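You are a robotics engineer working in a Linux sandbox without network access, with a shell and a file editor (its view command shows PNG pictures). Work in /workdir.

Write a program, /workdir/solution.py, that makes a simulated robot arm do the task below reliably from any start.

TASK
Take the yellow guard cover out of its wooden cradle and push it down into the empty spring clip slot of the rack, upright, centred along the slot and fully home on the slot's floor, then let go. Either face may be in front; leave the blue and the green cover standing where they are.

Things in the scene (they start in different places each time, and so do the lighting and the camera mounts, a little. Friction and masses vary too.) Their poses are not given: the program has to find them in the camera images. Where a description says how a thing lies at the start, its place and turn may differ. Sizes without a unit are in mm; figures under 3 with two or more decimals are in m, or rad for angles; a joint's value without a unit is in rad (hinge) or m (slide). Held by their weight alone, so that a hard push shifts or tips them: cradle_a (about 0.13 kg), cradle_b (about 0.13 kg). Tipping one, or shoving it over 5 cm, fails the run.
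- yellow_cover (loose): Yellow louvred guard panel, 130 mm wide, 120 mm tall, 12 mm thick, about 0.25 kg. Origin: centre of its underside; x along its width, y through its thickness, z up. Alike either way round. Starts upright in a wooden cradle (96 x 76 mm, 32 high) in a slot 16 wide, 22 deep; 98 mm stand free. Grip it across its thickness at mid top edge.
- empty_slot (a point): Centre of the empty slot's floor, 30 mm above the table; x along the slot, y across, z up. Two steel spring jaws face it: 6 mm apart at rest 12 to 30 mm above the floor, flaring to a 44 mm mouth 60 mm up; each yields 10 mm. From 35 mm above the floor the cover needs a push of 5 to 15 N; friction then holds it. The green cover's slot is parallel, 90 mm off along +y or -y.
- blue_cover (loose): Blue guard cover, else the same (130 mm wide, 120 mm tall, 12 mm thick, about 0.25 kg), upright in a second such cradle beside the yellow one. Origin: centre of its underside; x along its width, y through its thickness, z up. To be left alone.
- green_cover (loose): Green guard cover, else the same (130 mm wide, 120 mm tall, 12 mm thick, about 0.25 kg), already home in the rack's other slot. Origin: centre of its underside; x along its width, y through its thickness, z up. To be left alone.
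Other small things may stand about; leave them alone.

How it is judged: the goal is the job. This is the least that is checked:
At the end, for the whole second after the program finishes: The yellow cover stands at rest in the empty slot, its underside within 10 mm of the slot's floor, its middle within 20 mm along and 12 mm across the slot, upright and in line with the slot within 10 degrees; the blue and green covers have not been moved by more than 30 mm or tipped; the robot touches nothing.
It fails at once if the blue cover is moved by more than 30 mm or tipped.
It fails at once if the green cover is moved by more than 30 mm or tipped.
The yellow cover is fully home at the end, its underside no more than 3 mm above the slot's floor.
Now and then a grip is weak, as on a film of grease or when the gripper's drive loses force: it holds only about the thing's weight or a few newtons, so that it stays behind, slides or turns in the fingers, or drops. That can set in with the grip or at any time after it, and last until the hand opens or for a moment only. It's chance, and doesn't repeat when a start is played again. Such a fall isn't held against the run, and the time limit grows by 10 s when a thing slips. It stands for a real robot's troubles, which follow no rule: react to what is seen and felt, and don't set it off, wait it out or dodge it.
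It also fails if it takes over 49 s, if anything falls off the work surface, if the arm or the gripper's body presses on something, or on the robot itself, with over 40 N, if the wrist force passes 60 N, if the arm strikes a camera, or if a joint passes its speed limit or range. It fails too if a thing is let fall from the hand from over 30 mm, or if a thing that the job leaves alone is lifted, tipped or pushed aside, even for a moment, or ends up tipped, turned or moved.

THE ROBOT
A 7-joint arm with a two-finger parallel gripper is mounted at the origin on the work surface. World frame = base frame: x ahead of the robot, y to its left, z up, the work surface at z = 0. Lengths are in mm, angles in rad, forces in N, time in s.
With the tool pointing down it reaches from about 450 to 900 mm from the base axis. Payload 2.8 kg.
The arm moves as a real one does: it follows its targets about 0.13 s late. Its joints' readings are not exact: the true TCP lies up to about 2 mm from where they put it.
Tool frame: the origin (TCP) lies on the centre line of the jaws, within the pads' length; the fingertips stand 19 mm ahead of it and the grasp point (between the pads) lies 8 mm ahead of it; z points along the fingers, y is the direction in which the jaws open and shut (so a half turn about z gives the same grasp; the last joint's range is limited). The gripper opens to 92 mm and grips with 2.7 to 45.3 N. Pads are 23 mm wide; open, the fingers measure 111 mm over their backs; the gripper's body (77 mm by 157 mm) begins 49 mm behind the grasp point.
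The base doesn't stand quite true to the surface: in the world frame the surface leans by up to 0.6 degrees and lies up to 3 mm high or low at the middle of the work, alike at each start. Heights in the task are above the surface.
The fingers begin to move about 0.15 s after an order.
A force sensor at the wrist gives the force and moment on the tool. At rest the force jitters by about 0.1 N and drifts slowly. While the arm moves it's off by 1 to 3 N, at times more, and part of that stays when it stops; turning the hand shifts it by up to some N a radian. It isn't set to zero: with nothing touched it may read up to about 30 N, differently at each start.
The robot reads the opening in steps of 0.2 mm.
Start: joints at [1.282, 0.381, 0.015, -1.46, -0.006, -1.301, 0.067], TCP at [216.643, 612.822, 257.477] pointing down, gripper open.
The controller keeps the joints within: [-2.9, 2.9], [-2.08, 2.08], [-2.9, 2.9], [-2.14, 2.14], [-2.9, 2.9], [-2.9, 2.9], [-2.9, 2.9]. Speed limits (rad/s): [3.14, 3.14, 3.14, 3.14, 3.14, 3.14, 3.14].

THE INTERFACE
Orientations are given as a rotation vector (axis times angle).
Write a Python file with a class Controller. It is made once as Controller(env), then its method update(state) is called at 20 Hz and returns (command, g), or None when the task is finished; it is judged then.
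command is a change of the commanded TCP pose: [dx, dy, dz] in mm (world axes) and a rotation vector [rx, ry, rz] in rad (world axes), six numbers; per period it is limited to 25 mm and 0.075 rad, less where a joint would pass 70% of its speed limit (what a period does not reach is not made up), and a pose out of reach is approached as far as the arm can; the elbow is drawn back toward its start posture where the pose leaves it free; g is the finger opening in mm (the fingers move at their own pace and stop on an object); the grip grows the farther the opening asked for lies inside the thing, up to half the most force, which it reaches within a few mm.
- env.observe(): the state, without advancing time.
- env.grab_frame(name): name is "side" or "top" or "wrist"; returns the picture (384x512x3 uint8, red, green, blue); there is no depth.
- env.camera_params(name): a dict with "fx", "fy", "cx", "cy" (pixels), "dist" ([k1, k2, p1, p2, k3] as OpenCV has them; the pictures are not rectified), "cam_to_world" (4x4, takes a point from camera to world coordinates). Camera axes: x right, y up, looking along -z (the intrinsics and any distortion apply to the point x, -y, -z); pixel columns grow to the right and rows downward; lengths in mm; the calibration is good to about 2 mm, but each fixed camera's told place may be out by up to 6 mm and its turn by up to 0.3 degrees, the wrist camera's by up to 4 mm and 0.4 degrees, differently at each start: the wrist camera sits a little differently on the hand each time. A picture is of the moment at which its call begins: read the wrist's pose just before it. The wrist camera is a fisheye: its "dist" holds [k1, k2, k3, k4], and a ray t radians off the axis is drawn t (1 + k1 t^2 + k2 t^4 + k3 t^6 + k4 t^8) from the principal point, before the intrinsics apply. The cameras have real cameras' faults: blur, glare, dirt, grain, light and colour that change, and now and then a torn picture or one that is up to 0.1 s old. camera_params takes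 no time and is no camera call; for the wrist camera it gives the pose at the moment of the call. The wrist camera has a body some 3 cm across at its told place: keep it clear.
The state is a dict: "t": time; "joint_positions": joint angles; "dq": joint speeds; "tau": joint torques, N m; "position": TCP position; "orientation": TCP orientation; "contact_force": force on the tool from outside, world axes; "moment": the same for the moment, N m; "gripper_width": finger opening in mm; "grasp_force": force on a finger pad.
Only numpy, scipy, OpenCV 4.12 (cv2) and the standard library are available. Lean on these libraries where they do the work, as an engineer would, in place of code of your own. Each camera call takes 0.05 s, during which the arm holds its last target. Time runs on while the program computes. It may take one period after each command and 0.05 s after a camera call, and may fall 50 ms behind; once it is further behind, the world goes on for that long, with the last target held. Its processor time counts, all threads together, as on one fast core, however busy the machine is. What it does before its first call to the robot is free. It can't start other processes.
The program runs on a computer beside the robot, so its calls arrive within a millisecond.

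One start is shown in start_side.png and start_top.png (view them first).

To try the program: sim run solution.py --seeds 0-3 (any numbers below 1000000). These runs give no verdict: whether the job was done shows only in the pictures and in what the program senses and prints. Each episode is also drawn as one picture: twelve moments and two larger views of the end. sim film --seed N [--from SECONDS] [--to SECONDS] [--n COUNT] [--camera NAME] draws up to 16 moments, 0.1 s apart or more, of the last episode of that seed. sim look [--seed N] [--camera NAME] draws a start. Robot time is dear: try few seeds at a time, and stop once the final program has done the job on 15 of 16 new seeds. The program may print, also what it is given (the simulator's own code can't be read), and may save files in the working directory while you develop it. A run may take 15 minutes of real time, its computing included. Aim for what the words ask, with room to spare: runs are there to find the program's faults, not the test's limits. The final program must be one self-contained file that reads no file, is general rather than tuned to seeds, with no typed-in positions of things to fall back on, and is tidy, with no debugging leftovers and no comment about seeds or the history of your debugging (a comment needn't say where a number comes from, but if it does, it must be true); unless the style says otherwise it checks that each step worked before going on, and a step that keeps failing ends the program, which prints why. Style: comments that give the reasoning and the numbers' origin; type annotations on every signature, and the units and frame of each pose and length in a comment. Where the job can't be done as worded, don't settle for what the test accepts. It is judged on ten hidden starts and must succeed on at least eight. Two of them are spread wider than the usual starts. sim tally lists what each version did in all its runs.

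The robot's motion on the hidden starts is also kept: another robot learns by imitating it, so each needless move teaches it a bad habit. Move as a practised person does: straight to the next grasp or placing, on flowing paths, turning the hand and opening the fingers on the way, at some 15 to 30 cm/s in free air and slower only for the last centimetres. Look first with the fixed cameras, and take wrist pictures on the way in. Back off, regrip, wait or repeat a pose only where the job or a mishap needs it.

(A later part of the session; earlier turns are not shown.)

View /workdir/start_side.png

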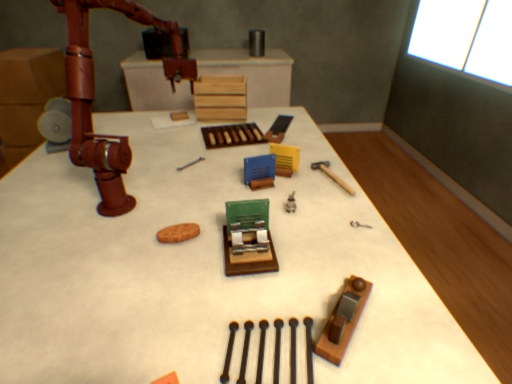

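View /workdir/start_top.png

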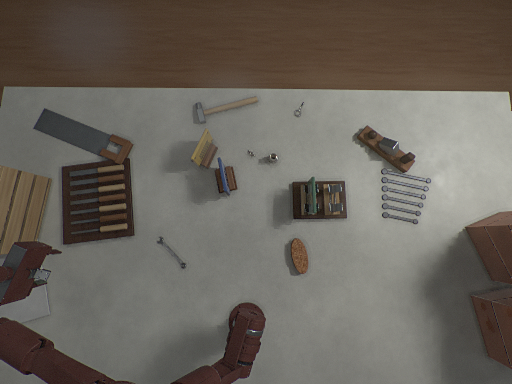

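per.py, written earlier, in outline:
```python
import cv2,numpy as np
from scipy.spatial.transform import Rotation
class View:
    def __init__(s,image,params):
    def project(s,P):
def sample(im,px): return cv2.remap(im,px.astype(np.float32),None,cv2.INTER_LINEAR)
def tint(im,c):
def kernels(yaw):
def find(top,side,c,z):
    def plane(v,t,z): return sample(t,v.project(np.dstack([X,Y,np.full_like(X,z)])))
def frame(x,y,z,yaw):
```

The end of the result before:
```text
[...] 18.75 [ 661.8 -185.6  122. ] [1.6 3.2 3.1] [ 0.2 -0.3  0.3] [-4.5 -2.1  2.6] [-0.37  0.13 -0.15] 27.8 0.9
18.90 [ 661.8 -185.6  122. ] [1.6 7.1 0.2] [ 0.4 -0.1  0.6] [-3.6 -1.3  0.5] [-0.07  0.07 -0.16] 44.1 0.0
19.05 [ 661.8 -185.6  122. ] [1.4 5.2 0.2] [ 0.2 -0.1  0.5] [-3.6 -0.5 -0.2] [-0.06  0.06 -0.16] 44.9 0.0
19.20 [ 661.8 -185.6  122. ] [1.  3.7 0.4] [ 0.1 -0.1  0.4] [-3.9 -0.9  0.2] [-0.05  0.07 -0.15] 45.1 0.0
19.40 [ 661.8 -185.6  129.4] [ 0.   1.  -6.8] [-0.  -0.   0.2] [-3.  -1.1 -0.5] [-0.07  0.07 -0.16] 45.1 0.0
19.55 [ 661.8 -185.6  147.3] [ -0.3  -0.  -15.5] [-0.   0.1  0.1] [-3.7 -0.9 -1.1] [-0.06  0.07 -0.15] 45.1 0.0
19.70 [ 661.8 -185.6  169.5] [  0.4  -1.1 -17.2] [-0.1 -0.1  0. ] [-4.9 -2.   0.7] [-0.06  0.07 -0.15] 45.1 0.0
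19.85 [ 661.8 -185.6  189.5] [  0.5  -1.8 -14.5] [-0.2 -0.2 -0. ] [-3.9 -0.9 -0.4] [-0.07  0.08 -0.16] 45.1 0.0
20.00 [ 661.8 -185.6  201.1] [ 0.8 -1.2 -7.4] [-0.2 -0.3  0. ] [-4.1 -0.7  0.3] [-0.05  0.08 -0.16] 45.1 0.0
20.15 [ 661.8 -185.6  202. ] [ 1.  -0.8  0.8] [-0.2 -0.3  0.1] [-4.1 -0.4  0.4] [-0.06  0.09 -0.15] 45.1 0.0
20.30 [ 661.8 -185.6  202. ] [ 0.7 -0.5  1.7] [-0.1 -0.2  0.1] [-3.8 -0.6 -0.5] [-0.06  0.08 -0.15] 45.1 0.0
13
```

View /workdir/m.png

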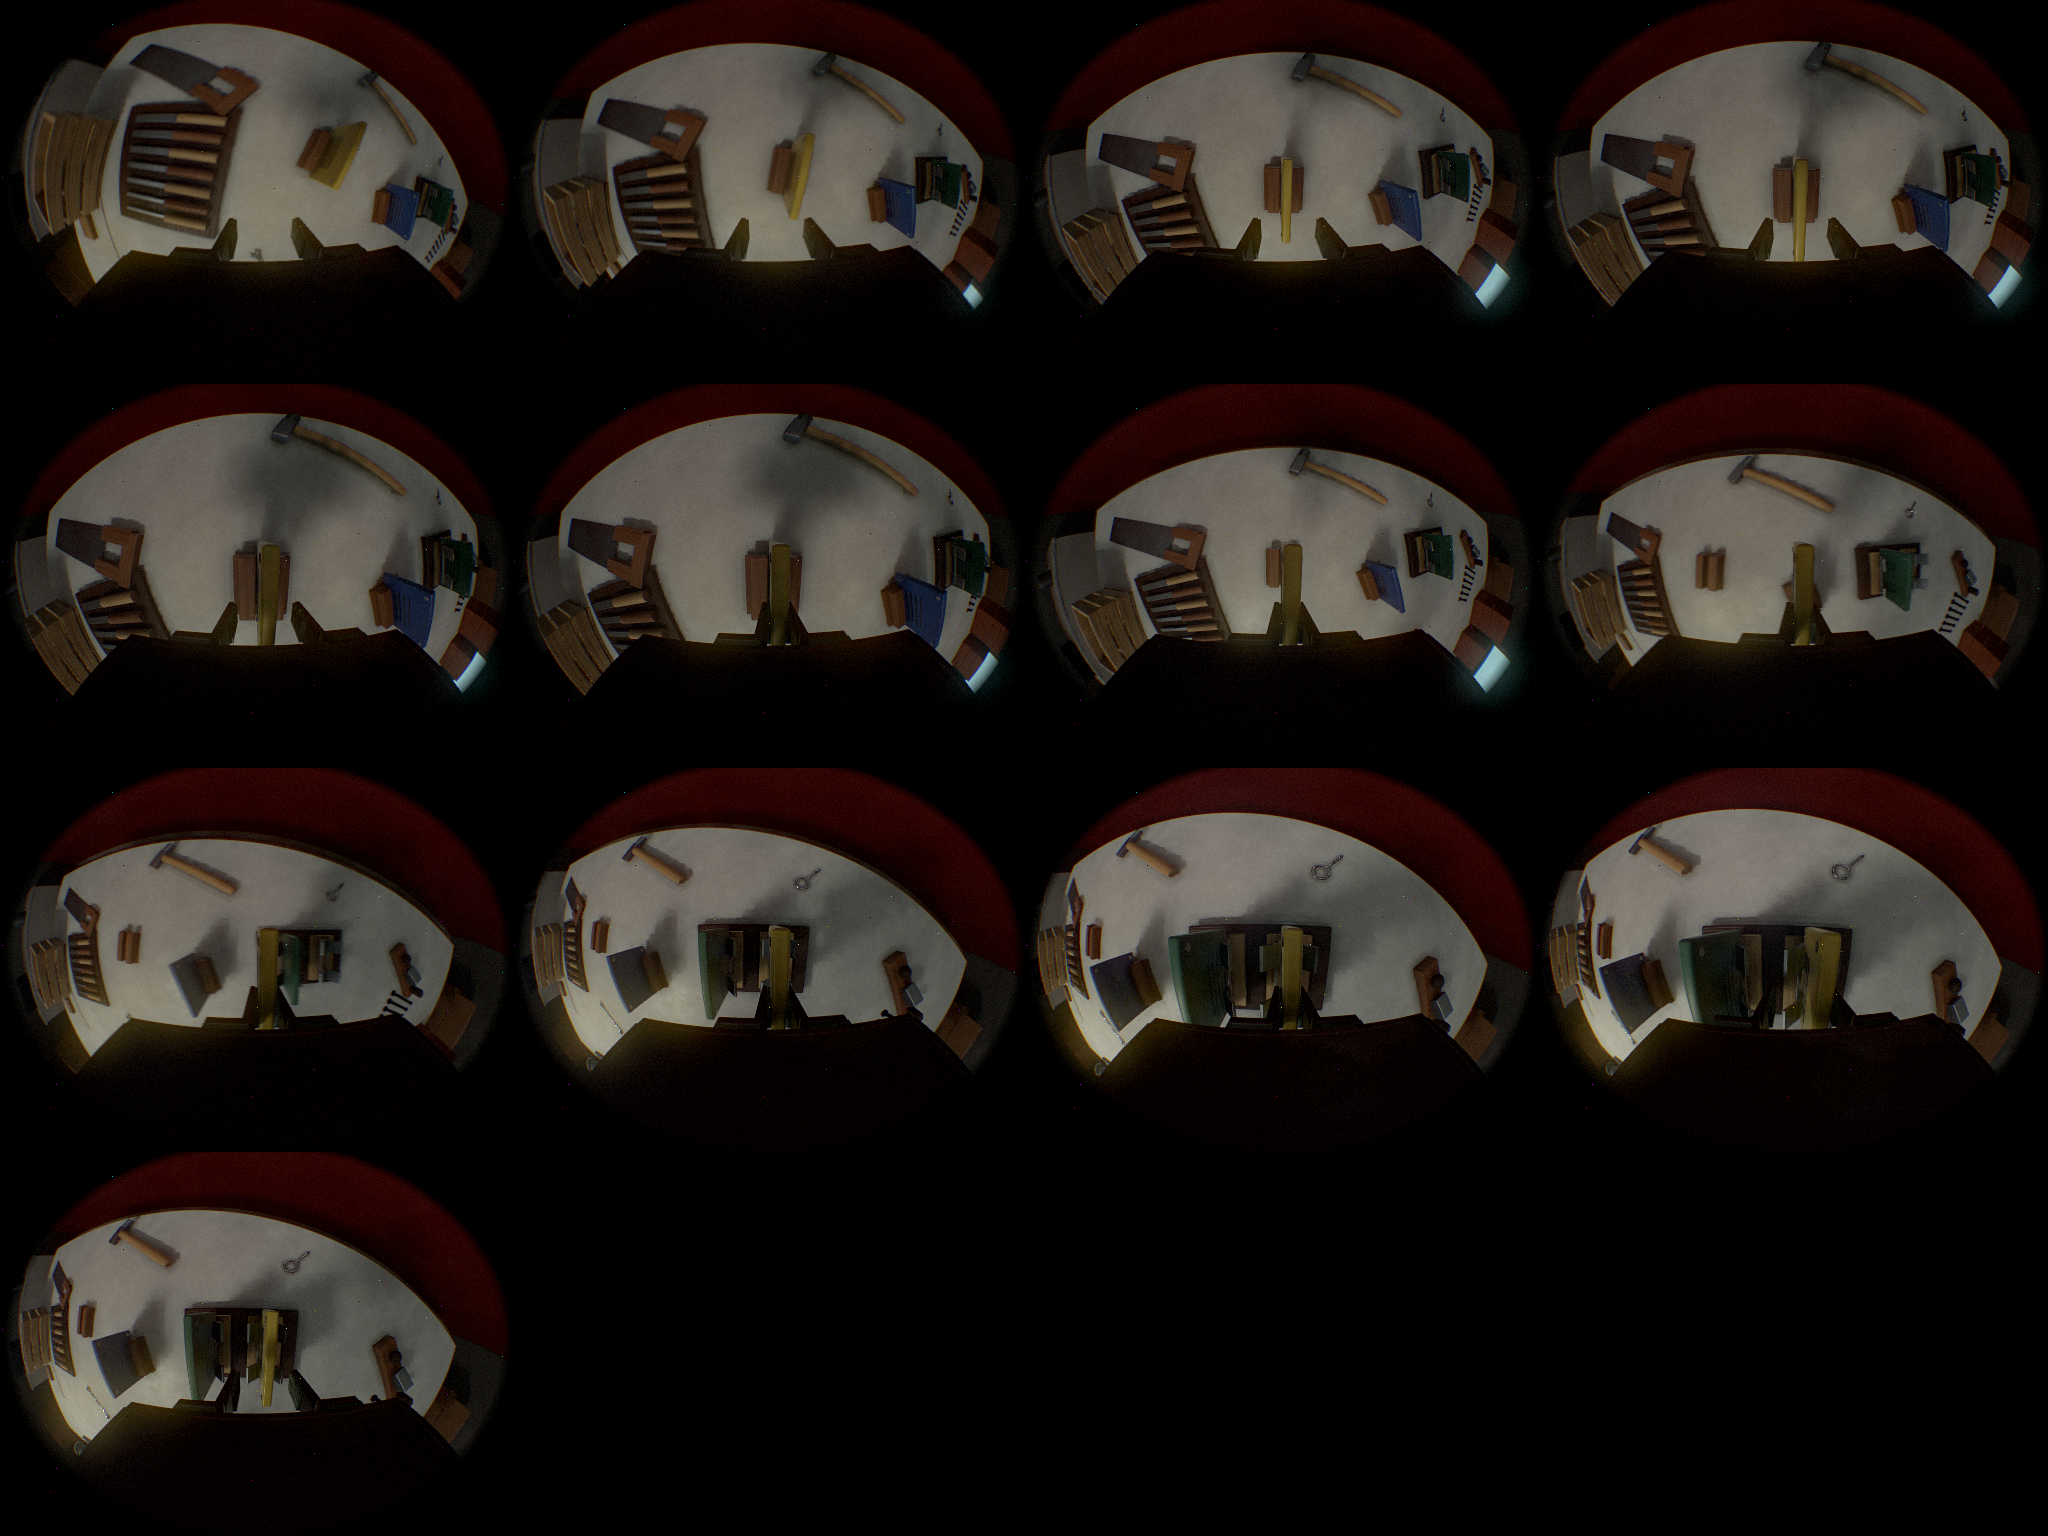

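```bash
cd /workdir; python3 -c "
import pickle,glob,cv2,numpy as np
from per import *
log,pics=pickle.load(open(sorted(glob.glob('data/e_*'))[-1],'rb'))
P=[p for p in pics if p[0]=='wrist']
st=P[0][2];T=np.eye(4);T[:3,:3]=Rotation.from_rotvec(st['orientation']).as_matrix();T[:3,3]=st['position']
print((np.linalg.inv(T)@P[0][3]['cam_to_world']).round(3))
W=[cv2.resize(((p[4][125:275,130:350,::-1]/160).clip(0,1)**.7*255).astype(np.uint8),None,fx=3,fy=3,interpolation=cv2.INTER_CUBIC) for p in [P[i] for i in (2,3,4,7,8,10,11,12,13)]]
S=[p for p in pics if p[0]=='side']
W+=[cv2.resize(p[4][y:y+150,220:440,::-1],None,fx=3,fy=3,interpolation=cv2.INTER_CUBIC) for p,y in ((S[2],50),(S[3],100),(S[5],100))]
cv2.imwrite('m.png',np.vstack([np.hstack(W[i:i+3]) for i in range(0,12,3)]))
"
```

View /workdir/m.png

```text
[[ 0.00000e+00  9.63000e-01  2.69000e-01  7.02300e+01]
 [ 1.00000e+00 -1.00000e-03  1.00000e-03 -1.09770e+01]
 [ 1.00000e-03  2.69000e-01 -9.63000e-01 -1.25316e+02]
 [ 0.00000e+00  0.00000e+00  0.00000e+00  1.00000e+00]]
```

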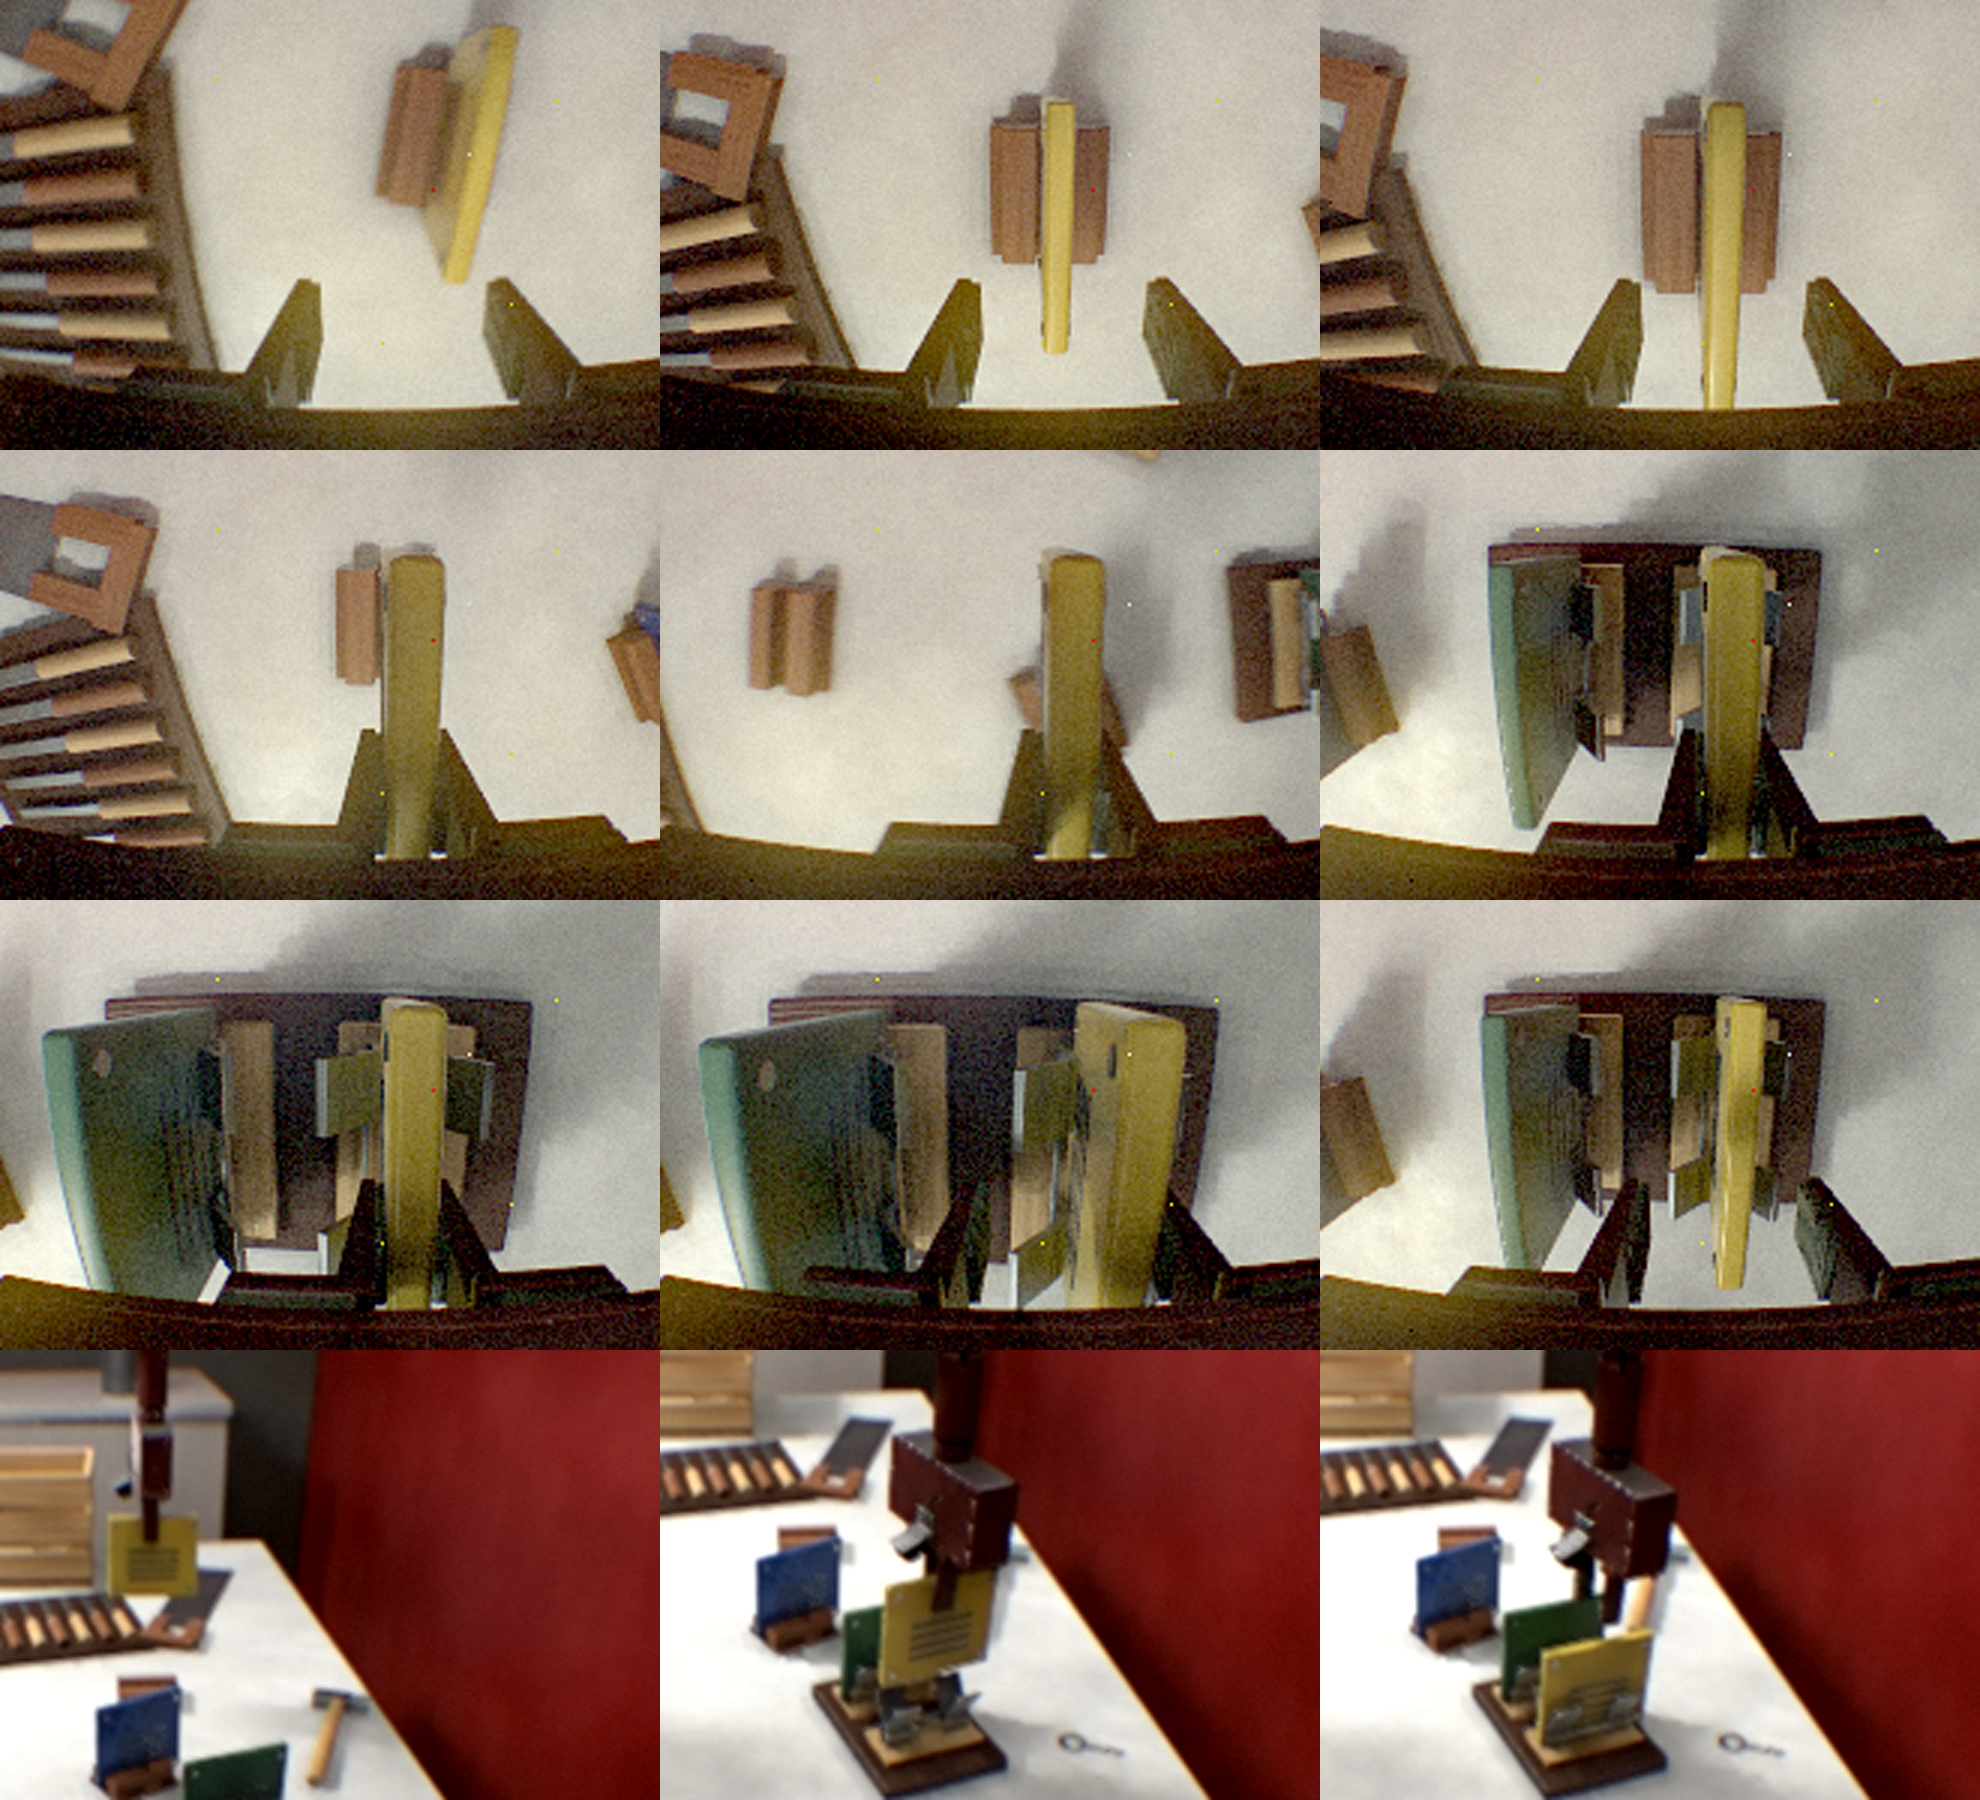

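```bash
cd /workdir; cat > vis.py <<'E'
"""Move the yellow guard cover from its cradle into the rack's empty spring clip slot.

The fixed cameras find the three covers and the rack. Wrist pictures, taken on the way in,
refine the grasp and the slot. The cover is then pushed down until the floor is felt.

Units: mm, rad, N, s. A pose is a 4x4 matrix from a thing's frame to the world (base) frame,
unless its comment names another. The frames, all with z up:
  cover  origin at the centre of its underside, x along its width, y through its thickness
  slot   origin at the centre of the empty slot's floor, x along it, +y toward the green cover
  hand   the tool frame turned half about its x axis: origin at the TCP, jaws moving along y
"""
from __future__ import annotations

from typing import Any, Callable, Generator, NamedTuple, Sequence

import cv2
import numpy as np
from scipy.ndimage import gaussian_filter1d
from scipy.spatial.distance import cdist
from scipy.spatial.transform import Rotation

cv2.setNumThreads(1)  # the processor time of all threads counts, so more of them gain nothing

Array = np.ndarray
X, Y, Z, ROLL, PITCH, YAW = range(6)  # shifts along and turns about a frame's own axes

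# Sizes from the task description, mm.
WIDTH, THICKNESS, HEIGHT = 130.0, 12.0, 120.0  # of a cover
CRADLE_TOP = 32.0                              # world z
CRADLE_FLOOR = CRADLE_TOP - 22.0               # world z
SLOT_FLOOR = 30.0                              # world z
SLOT_PITCH = 90.0                              # slot y of the green cover
MOUTH, CLIP = 60.0, 35.0                       # slot z of the jaws' mouth, and where they bite
FINGERTIP, PALM = 19.0, 41.0                   # below and above the TCP


# ---------------------------------------------------------------- geometry

def make_pose(x: float = 0.0, y: float = 0.0, z: float = 0.0, yaw: float = 0.0) -> Array:
    """An upright pose: a shift (mm) and a turn about z (rad), in the parent frame."""
    return motion(np.array([x, y, z, 0.0, 0.0, yaw]))


def motion(step: Array) -> Array:
    """The pose made of a shift (mm) and a rotation vector (rad), six numbers."""
    pose = np.eye(4)
    pose[:3, :3] = Rotation.from_rotvec(step[3:]).as_matrix()
    pose[:3, 3] = step[:3]
    return pose


def offset(origin: Array, pose: Array) -> Array:
    """Shift (mm) and rotation vector (rad) of `pose` in the frame `origin`."""
    relative = np.linalg.inv(origin) @ pose
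    return np.r_[relative[:3, 3], Rotation.from_matrix(relative[:3, :3]).as_rotvec()]


def transform(pose: Array, points: Array) -> Array:
    """Points (mm) from the pose's frame into its parent frame."""
    return points @ pose[:3, :3].T + pose[:3, 3]


def yaw_of(pose: Array) -> float:
    """World heading (rad) of the pose's x axis."""
    return float(np.arctan2(pose[1, 0], pose[0, 0]))


class Box:
    """A box between two corners (mm, in its thing's frame), with points along its edges."""

    def __init__(self, low: Sequence[float], high: Sequence[float], colour: str = "") -> None:
        self.low, self.high, self.colour = np.array(low, float), np.array(high, float), colour
        axes, rows = np.eye(3), []
        centre, half = (self.low + self.high) / 2, (self.high - self.low) / 2
        for along, a, b in ((X, Y, Z), (Y, X, Z), (Z, X, Y)):
            count = int(np.clip(half[along] / 3, 5, 20))
            for side_a, side_b in ((-1, -1), (-1, 1), (1, -1), (1, 1)):
                faces = side_a * axes[a], side_b * axes[b]
                for share in np.linspace(-1, 1, count + 2)[1:-1]:
                    point = centre + half * (faces[0] + faces[1] + share * axes[along])
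                    rows.append((point, axes[along], *faces))
        self.edges = np.array(rows)  # per row: point, edge direction, the two faces' normals

    def hides(self, pose: Array, eye: Array, points: Array) -> Array:
        """Which points the box at `pose` hides from `eye` (both world, mm): a slab test."""
        inverse = np.linalg.inv(pose)
        start = transform(inverse, eye)
        rays = transform(inverse, points) - start + 1e-9
        a, b = (self.low - start) / rays, (self.high - start) / rays
        enter, leave = np.minimum(a, b).max(axis=1), np.maximum(a, b).min(axis=1)
        return (enter < leave) & (enter < 0.99) & (leave > 0)


def cover_box(colour: str, y: float = 0.0) -> Box:
    """A cover standing `y` mm off its frame's origin."""
    return Box((-WIDTH / 2, y - THICKNESS / 2, 0), (WIDTH / 2, y + THICKNESS / 2, HEIGHT), colour)


YELLOW, BLUE, GREEN = cover_box("yellow"), cover_box("blue"), cover_box("green")  # cover frame
CRADLE = Box((-48, -38, -CRADLE_FLOOR), (48, 38, 22))                             # cover frame
# Slot frame. The base plate's size and the jaws' length were measured in pictures.
RACK_BASE = Box((-75, -55, -30), (75, 145, -12), "dark")
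RACK_GREEN = cover_box("green", SLOT_PITCH)
JAWS = [Box((-56, y - 22, -1), (56, y + 22, MOUTH)) for y in (0.0, SLOT_PITCH)]
# Hand frame. The gripper's 77 x 157 mm body with a margin, and the fingers shut on a cover.
BODY = Box((-43, -83, PALM - 4), (43, 83, 115))
FINGERS = [Box((-14, y - 8, -FINGERTIP - 2), (14, y + 8, PALM)) for y in (-15.0, 15.0)]

Screens = Sequence[tuple[Box, Array]]  # boxes that may block a view, each with its pose


# ---------------------------------------------------------------- vision

class View:
    """A white-balanced picture with its camera model."""

    def __init__(self, image: Array, params: dict[str, Any]) -> None:
        self.matrix = np.array([[params["fx"], 0, params["cx"]],
                                [0, params["fy"], params["cy"]], [0, 0, 1.0]])
        self.dist = np.asarray(params["dist"], float)
        self.fisheye = len(self.dist) == 4
        # The camera's pose with OpenCV's axes (y down, looking along +z).
        self.pose = np.asarray(params["cam_to_world"]) @ np.diag([1.0, -1.0, -1.0, 1.0])
        # The pale table fills most of this window, so its brighter half serves as white.
        rows = slice(60, 240, 6) if self.fisheye else slice(130, 330, 6)
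        table = image[rows, 120:400:6].reshape(-1, 3).astype(np.float32)
        brightness = table.sum(axis=1)
        white = np.median(table[brightness >= np.median(brightness)], axis=0)
        balanced = cv2.transform(image.astype(np.float32), np.diag(1 / np.maximum(white, 1)))
        self.image = cv2.GaussianBlur(balanced, (3, 3), 0.7)

    def project(self, points: Array) -> Array:
        """Pixels of world points (mm)."""
        local = transform(np.linalg.inv(self.pose), points.reshape(1, -1, 3))
        model = cv2.fisheye if self.fisheye else cv2
        pixels = model.projectPoints(local, np.zeros(3), np.zeros(3), self.matrix, self.dist)[0]
        return pixels.reshape(*points.shape[:-1], 2)

    def sample(self, pixels: Array) -> Array:
        """Colours at a two-dimensional array of pixels."""
        return cv2.remap(self.image, pixels.astype(np.float32), None, cv2.INTER_LINEAR,
                         borderMode=cv2.BORDER_REPLICATE)


def tint(colours: Array, name: str) -> Array:
    """How clearly white-balanced colours show the named one, from 0 to 1."""
    r, g, b = np.moveaxis(colours, -1, 0)
    value = np.maximum(np.maximum(r, g), b)
    if name == "yellow":  # wood lacks blue too, but has clearly more red than green
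        lead = np.minimum(r, g) - b - 0.7 * np.abs(r - g)
    elif name == "green":
        lead = 1.3 * np.minimum(g - r, 2 * (g - b) + 0.05)
    elif name == "blue":
        lead = b - np.maximum(r, g)
    else:  # "dark": darker than the shadows on the table
        lead = 0.5 * (0.65 - value)
    return np.clip(lead / (0.3 * (value + 0.15)), 0, 1)  # the 0.15 keeps grain in the dark quiet


CELL = 5.0  # mm, of the search grid: under half a cover's thickness
SEARCH_X, SEARCH_Y = np.arange(250, 950, CELL), np.arange(-600, 600, CELL)  # world mm, in reach


def plan_view(view: View, colour: str, z: float) -> Array:
    """The colour's tint over the search grid, as seen on the level plane at world `z` (mm)."""
    # The projection is smooth, so it is computed per 4 x 4 cells and interpolated.
    xs, ys = (axis.reshape(-1, 4).mean(axis=1) for axis in (SEARCH_X, SEARCH_Y))
    points = np.stack(np.meshgrid(xs, ys, [z], indexing="ij"), axis=-1)[:, :, 0]
    return tint(view.sample(cv2.resize(view.project(points), None, fx=4, fy=4)), colour)


def search_cover(top: View, side: View, colour: str, floor: float) -> tuple[Array, float]:
    """Rough pose and score of the upright cover whose underside is at world z `floor` (mm).

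    The top camera must see a coloured bar at the height of the cover's top, and the side camera
    colour just below that bar but not above it. Things lying on the table fail one of the two.
    """
    bar_map = plan_view(top, colour, floor + HEIGHT)
    rim_map = (plan_view(side, colour, floor + HEIGHT - 15)
               - plan_view(side, colour, floor + HEIGHT + 15))
    dx, dy = np.mgrid[-17:18, -17:18] * CELL
    best_pose, best_score = np.eye(4), -1.0
    for yaw in np.radians(np.arange(-90, 90, 10)):
        along = np.abs(dx * np.cos(yaw) + dy * np.sin(yaw))
        across = np.abs(dy * np.cos(yaw) - dx * np.sin(yaw))
        bar, wider, longer = (np.clip((WIDTH / 2 + a - along) / CELL + 0.5, 0, 1)
                              * np.clip((THICKNESS / 2 + b - across) / CELL + 0.5, 0, 1)
                              for a, b in ((0, 0), (15, 12), (20, 0)))
        ring = wider - bar
        from_top = cv2.filter2D(bar_map, -1, bar / bar.sum() - 0.7 * ring / ring.sum())
        from_side = cv2.filter2D(rim_map, -1, (1.5 * bar - 0.5 * longer) / bar.sum())
        from_side = cv2.dilate(from_side, np.ones((5, 5)))  # the cameras may disagree by 10 mm
        score = np.maximum(from_top, 0) * (np.maximum(from_side, 0) + 0.1)
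        i, j = np.unravel_index(score.argmax(), score.shape)
        if score[i, j] > best_score:
            best_pose, best_score = make_pose(SEARCH_X[i], SEARCH_Y[j], floor, yaw), score[i, j]
    return best_pose, float(best_score)


PROFILE_STEP = 0.5  # pixels between the samples taken across an edge


def edge_evidence(view: View, box: Box, pose: Array, steps: Array,
                  screens: Screens) -> tuple[Array, Array] | None:
    """Look across the visible edges of the box at `pose`; None if it is all but hidden.

    Per edge point this gives a profile of how much the picture looks like that edge, and how far
    (in samples) each of `steps` (rows of six, mm and rad, box frame) moves the point along it.
    """
    eye = view.pose[:3, 3]
    sight = transform(np.linalg.inv(pose), eye) - box.edges[:, 0]
    facing = (np.einsum("nfk,nk->nf", box.edges[:, 2:], sight) > 0).sum(axis=1)
    seen = facing > 0
    for screen, where in screens:
        seen &= ~screen.hides(where, eye, transform(pose, box.edges[:, 0]))
    if seen.sum() < 8:
        return None
    points, along, face_a, face_b = np.moveaxis(box.edges[seen], 1, 0)
    small = 0.02  # share of a step used for the numerical derivative
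    probes = [points, points + along, points + face_a + face_b]
    probes += [points + small * (step[:3] + np.cross(step[3:], points)) for step in steps]
    pixels = view.project(transform(pose, np.array(probes)))
    moves = pixels[1:] - pixels[0]
    normal = moves[0][:, ::-1] * (1, -1)
    length = np.linalg.norm(normal, axis=1, keepdims=True) + 1e-9
    normal *= np.where((normal * moves[1]).sum(axis=1, keepdims=True) < 0, -1, 1) / length
    rates = (moves[2:] * normal).sum(axis=2) / (small * PROFILE_STEP)
    reach = int(min(np.abs(rates).sum(axis=0).max(), 100)) + 6
    across = np.arange(-reach, reach + 1)[:, None] * PROFILE_STEP
    colours = view.sample(pixels[0][:, None] + across * normal[:, None])
    # Any change of colour counts; on the outline, the box's colour ending outward counts too.
    # Both saturate, so that a few glaring edges cannot outvote many faint ones.
    change = np.linalg.norm(gaussian_filter1d(np.sqrt(colours + 0.05), 1.2, 1, order=1), axis=2)
    ending = -gaussian_filter1d(tint(colours, box.colour), 1.5, 1, order=1)
    profile = change / (change + 0.03) + (facing[seen, None] == 1) * ending / (abs(ending) + 0.15)
    # Points crowd together on an edge seen end-on, and are worth less there.
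    return profile * np.minimum(1.5 * length / length.max(), 1), rates


def fit(view: View, boxes: Sequence[Box], pose: Array, spans: dict[int, float],
        screens: Screens = ()) -> tuple[Array, float]:
    """The pose near `pose` at which the boxes' edges best match the picture, and its score.

    `spans` says along which of the pose's own axes to search, and how far (mm or rad). A grid
    search, since descent would lock on to the wrong one of a cover's close parallel edges.
    """
    steps = np.array([np.eye(6)[axis] * span for axis, span in spans.items()])
    score = 0.0
    for ticks in (15, 7, 7):
        grid = np.stack(np.meshgrid(*[np.linspace(-1, 1, ticks)] * len(steps)), axis=-1)
        grid = grid.reshape(-1, len(steps)).astype(np.float32)
        votes = []
        for box in boxes:
            others = [(other, pose) for other in boxes if other is not box]
            evidence = edge_evidence(view, box, pose, steps, [*screens, *others])
            if evidence is not None:
                profile, rates = (part.astype(np.float32) for part in evidence)
                columns = grid @ rates + profile.shape[1] // 2
                rows = np.tile(np.arange(len(profile), dtype=np.float32), (len(grid), 1))
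                votes.append(cv2.remap(profile, columns, rows, cv2.INTER_LINEAR))
        if not votes:
            return pose, 0.0
        scores = np.hstack(votes).mean(axis=1)
        best = np.argmax(scores - 0.002 * (grid ** 2).sum(axis=1))  # ties go to the nearest
        pose, score = pose @ motion(grid[best] @ steps), float(scores[best])
        steps = steps * 0.25
    return pose, score


def find_cover(top: View, side: View, box: Box, floor: float, holder: Box) -> Array | None:
    """Pose of a cover that stands in `holder` at world z `floor` (mm); None if it isn't seen."""
    pose, score = search_cover(top, side, box.colour, floor)
    if score < 0.04:
        return None
    for spans in ({X: 21, Y: 21, YAW: 0.5}, {X: 10, Y: 8, YAW: 0.15}):
        pose = fit(top, [box], pose, spans, [(holder, pose)])[0]
    return pose


def find_slot(top: View, green: Array) -> Array | None:
    """Pose of the empty slot: on that side of the green cover where the rack's base goes on."""
    sides = [green @ make_pose(yaw=yaw) @ make_pose(y=-SLOT_PITCH) for yaw in (0.0, np.pi)]
    # The bare strip of the dark base beyond the empty slot (mm, slot frame).
    strip = np.stack(np.meshgrid(np.linspace(-65, 65, 27), np.linspace(-48, -36, 5),
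                                 [RACK_BASE.high[Z]]), axis=-1)[:, :, 0]
    light = [np.median(top.sample(top.project(transform(slot, strip)))) for slot in sides]
    if min(light) > 0.8 * max(light):
        return None
    return fit(top, [RACK_BASE, RACK_GREEN], sides[np.argmin(light)], {X: 12, Y: 12, YAW: 0.12})[0]
E
cat > dbg.py <<'E'
import numpy as np,cv2
np.set_printoptions(precision=2,suppress=True,linewidth=200)
def draw(S,v,items,c,half=(50,50),k=4):
    im=cv2.resize((np.clip(v.image[...,::-1]*.8,0,1)**.8*255).astype(np.uint8),None,fx=k,fy=k,interpolation=cv2.INTER_CUBIC)
    for b,p in items:
        s=S.transform(np.linalg.inv(p),v.pose[:3,3])-b.edges[:,0]
        m=(np.einsum("nfk,nk->nf", b.edges[:, 2:], s) > 0).any(1)
        for q in v.project(S.transform(p,b.edges[m,0])): cv2.circle(im,tuple(int(round(x)) for x in (q+.5)*k-.5),1,(0,0,255),-1)
    c=v.project(np.array([c],float))[0]
    return cv2.getRectSubPix(im,(2*half[0]*k,2*half[1]*k),tuple(float(int(x*k))+.5 for x in c))
def mont(L,n,f='m.png'):
    L=L+[L[0]*0]*(-len(L)%n); cv2.imwrite(f,np.vstack([np.hstack(L[i:i+n]) for i in range(0,len(L),n)]))
def ps(p): return np.r_[p[:3,3],np.degrees(np.arctan2(p[1,0],p[0,0]))].round(1)
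E
cat > t2.py <<'E'
import vis as S,pickle,glob,time
from vis import *
from dbg import *
L=[]
for f in sorted(glob.glob('data/p_*')):
    d=pickle.load(open(f,'rb'))
    t=time.process_time()
    top,side=[View(d[n][1][0],d[n][0]) for n in ('top','side')]
    y=find_cover(top,side,YELLOW,10,CRADLE);b=find_cover(top,side,BLUE,10,CRADLE);g=find_cover(top,side,GREEN,30,JAWS[0]);s=find_slot(top,g)
    print(ps(y),ps(b),ps(s),offset(s,g)[[0,1,5]],'%.2f'%(time.process_time()-t),np.array([search_cover(top,side,c,z)[1] for c,z in (('yellow',10),('blue',10),('green',30))]))
    L+=[draw(S,top,[(YELLOW,y)],y[:3,3]+[0,0,50],(38,38)),draw(S,top,[(RACK_BASE,s),(RACK_GREEN,s)],transform(s,np.array([0,45,0])),(38,38))]
mont(L,6)
E
python3 t2.py
```

View /workdir/m.png

```text
[498.5 131.9  10.  -24.1] [499.6 271.7  10.   11.7] [ 539.3 -165.6   30.   -15.9] [-3.43 90.    0.  ] 1.14 [0.31 0.43 0.44]
[590.  321.8  10.   -2.4] [545.   85.   10.   25.9] [ 654.2 -188.7   30.    14.1] [ 0. 90.  0.] 1.01 [0.57 0.58 0.49]
[635.4 325.7  10.   -2.3] [555.  95.  10.  20.] [ 512.1 -205.6   30.     2.7] [ 1.43 91.72 -0.03] 1.09 [0.24 0.5  0.4 ]
[582.8 249.   10.  -14.2] [561.9 114.8  10.   21.2] [ 670.2 -121.3   30.   172. ] [-0.4  88.35  3.11] 1.00 [0.33 0.61 0.55]
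[651.  30.  10.   0.] [623.  333.   10.   -1.7] [ 556.6 -314.5   30.   -15.5] [-0.17 90.02 -0.02] 1.20 [0.5  0.51 0.12]
[598. 193.  10.   0.] [549.2 313.7  10.    5.9] [ 580.9 -295.8   30.   -14.8] [-1.86 91.76 -0.02] 1.05 [0.19 0.43 0.42]
[587.   29.5  10.   10. ] [510. 245.  10.   0.] [ 456.  -119.2   30.   175.3] [-1.71 90.   -3.14] 1.02 [0.38 0.49 0.2 ]
[662.  125.   10.    4.1] [490.9 299.   10.   -5.9] [ 599.9 -146.8   30.    -8.8] [ 0. 90.  0.] 1.01 [0.34 0.3  0.16]
[593.5 233.9  10.    9.3] [454.6 295.   10.  -18.3] [ 511.2 -108.4   30.  -171. ] [ 8.71 91.88 -3.12] 0.71 [0.56 0.54 0.51]
[602.9 179.   10.  -22.4] [556.8 339.8  10.    2.4] [ 698.8 -103.2   30.  -170.7] [-1.89 90.05  3.12] 0.99 [0.3  0.56 0.52]
```

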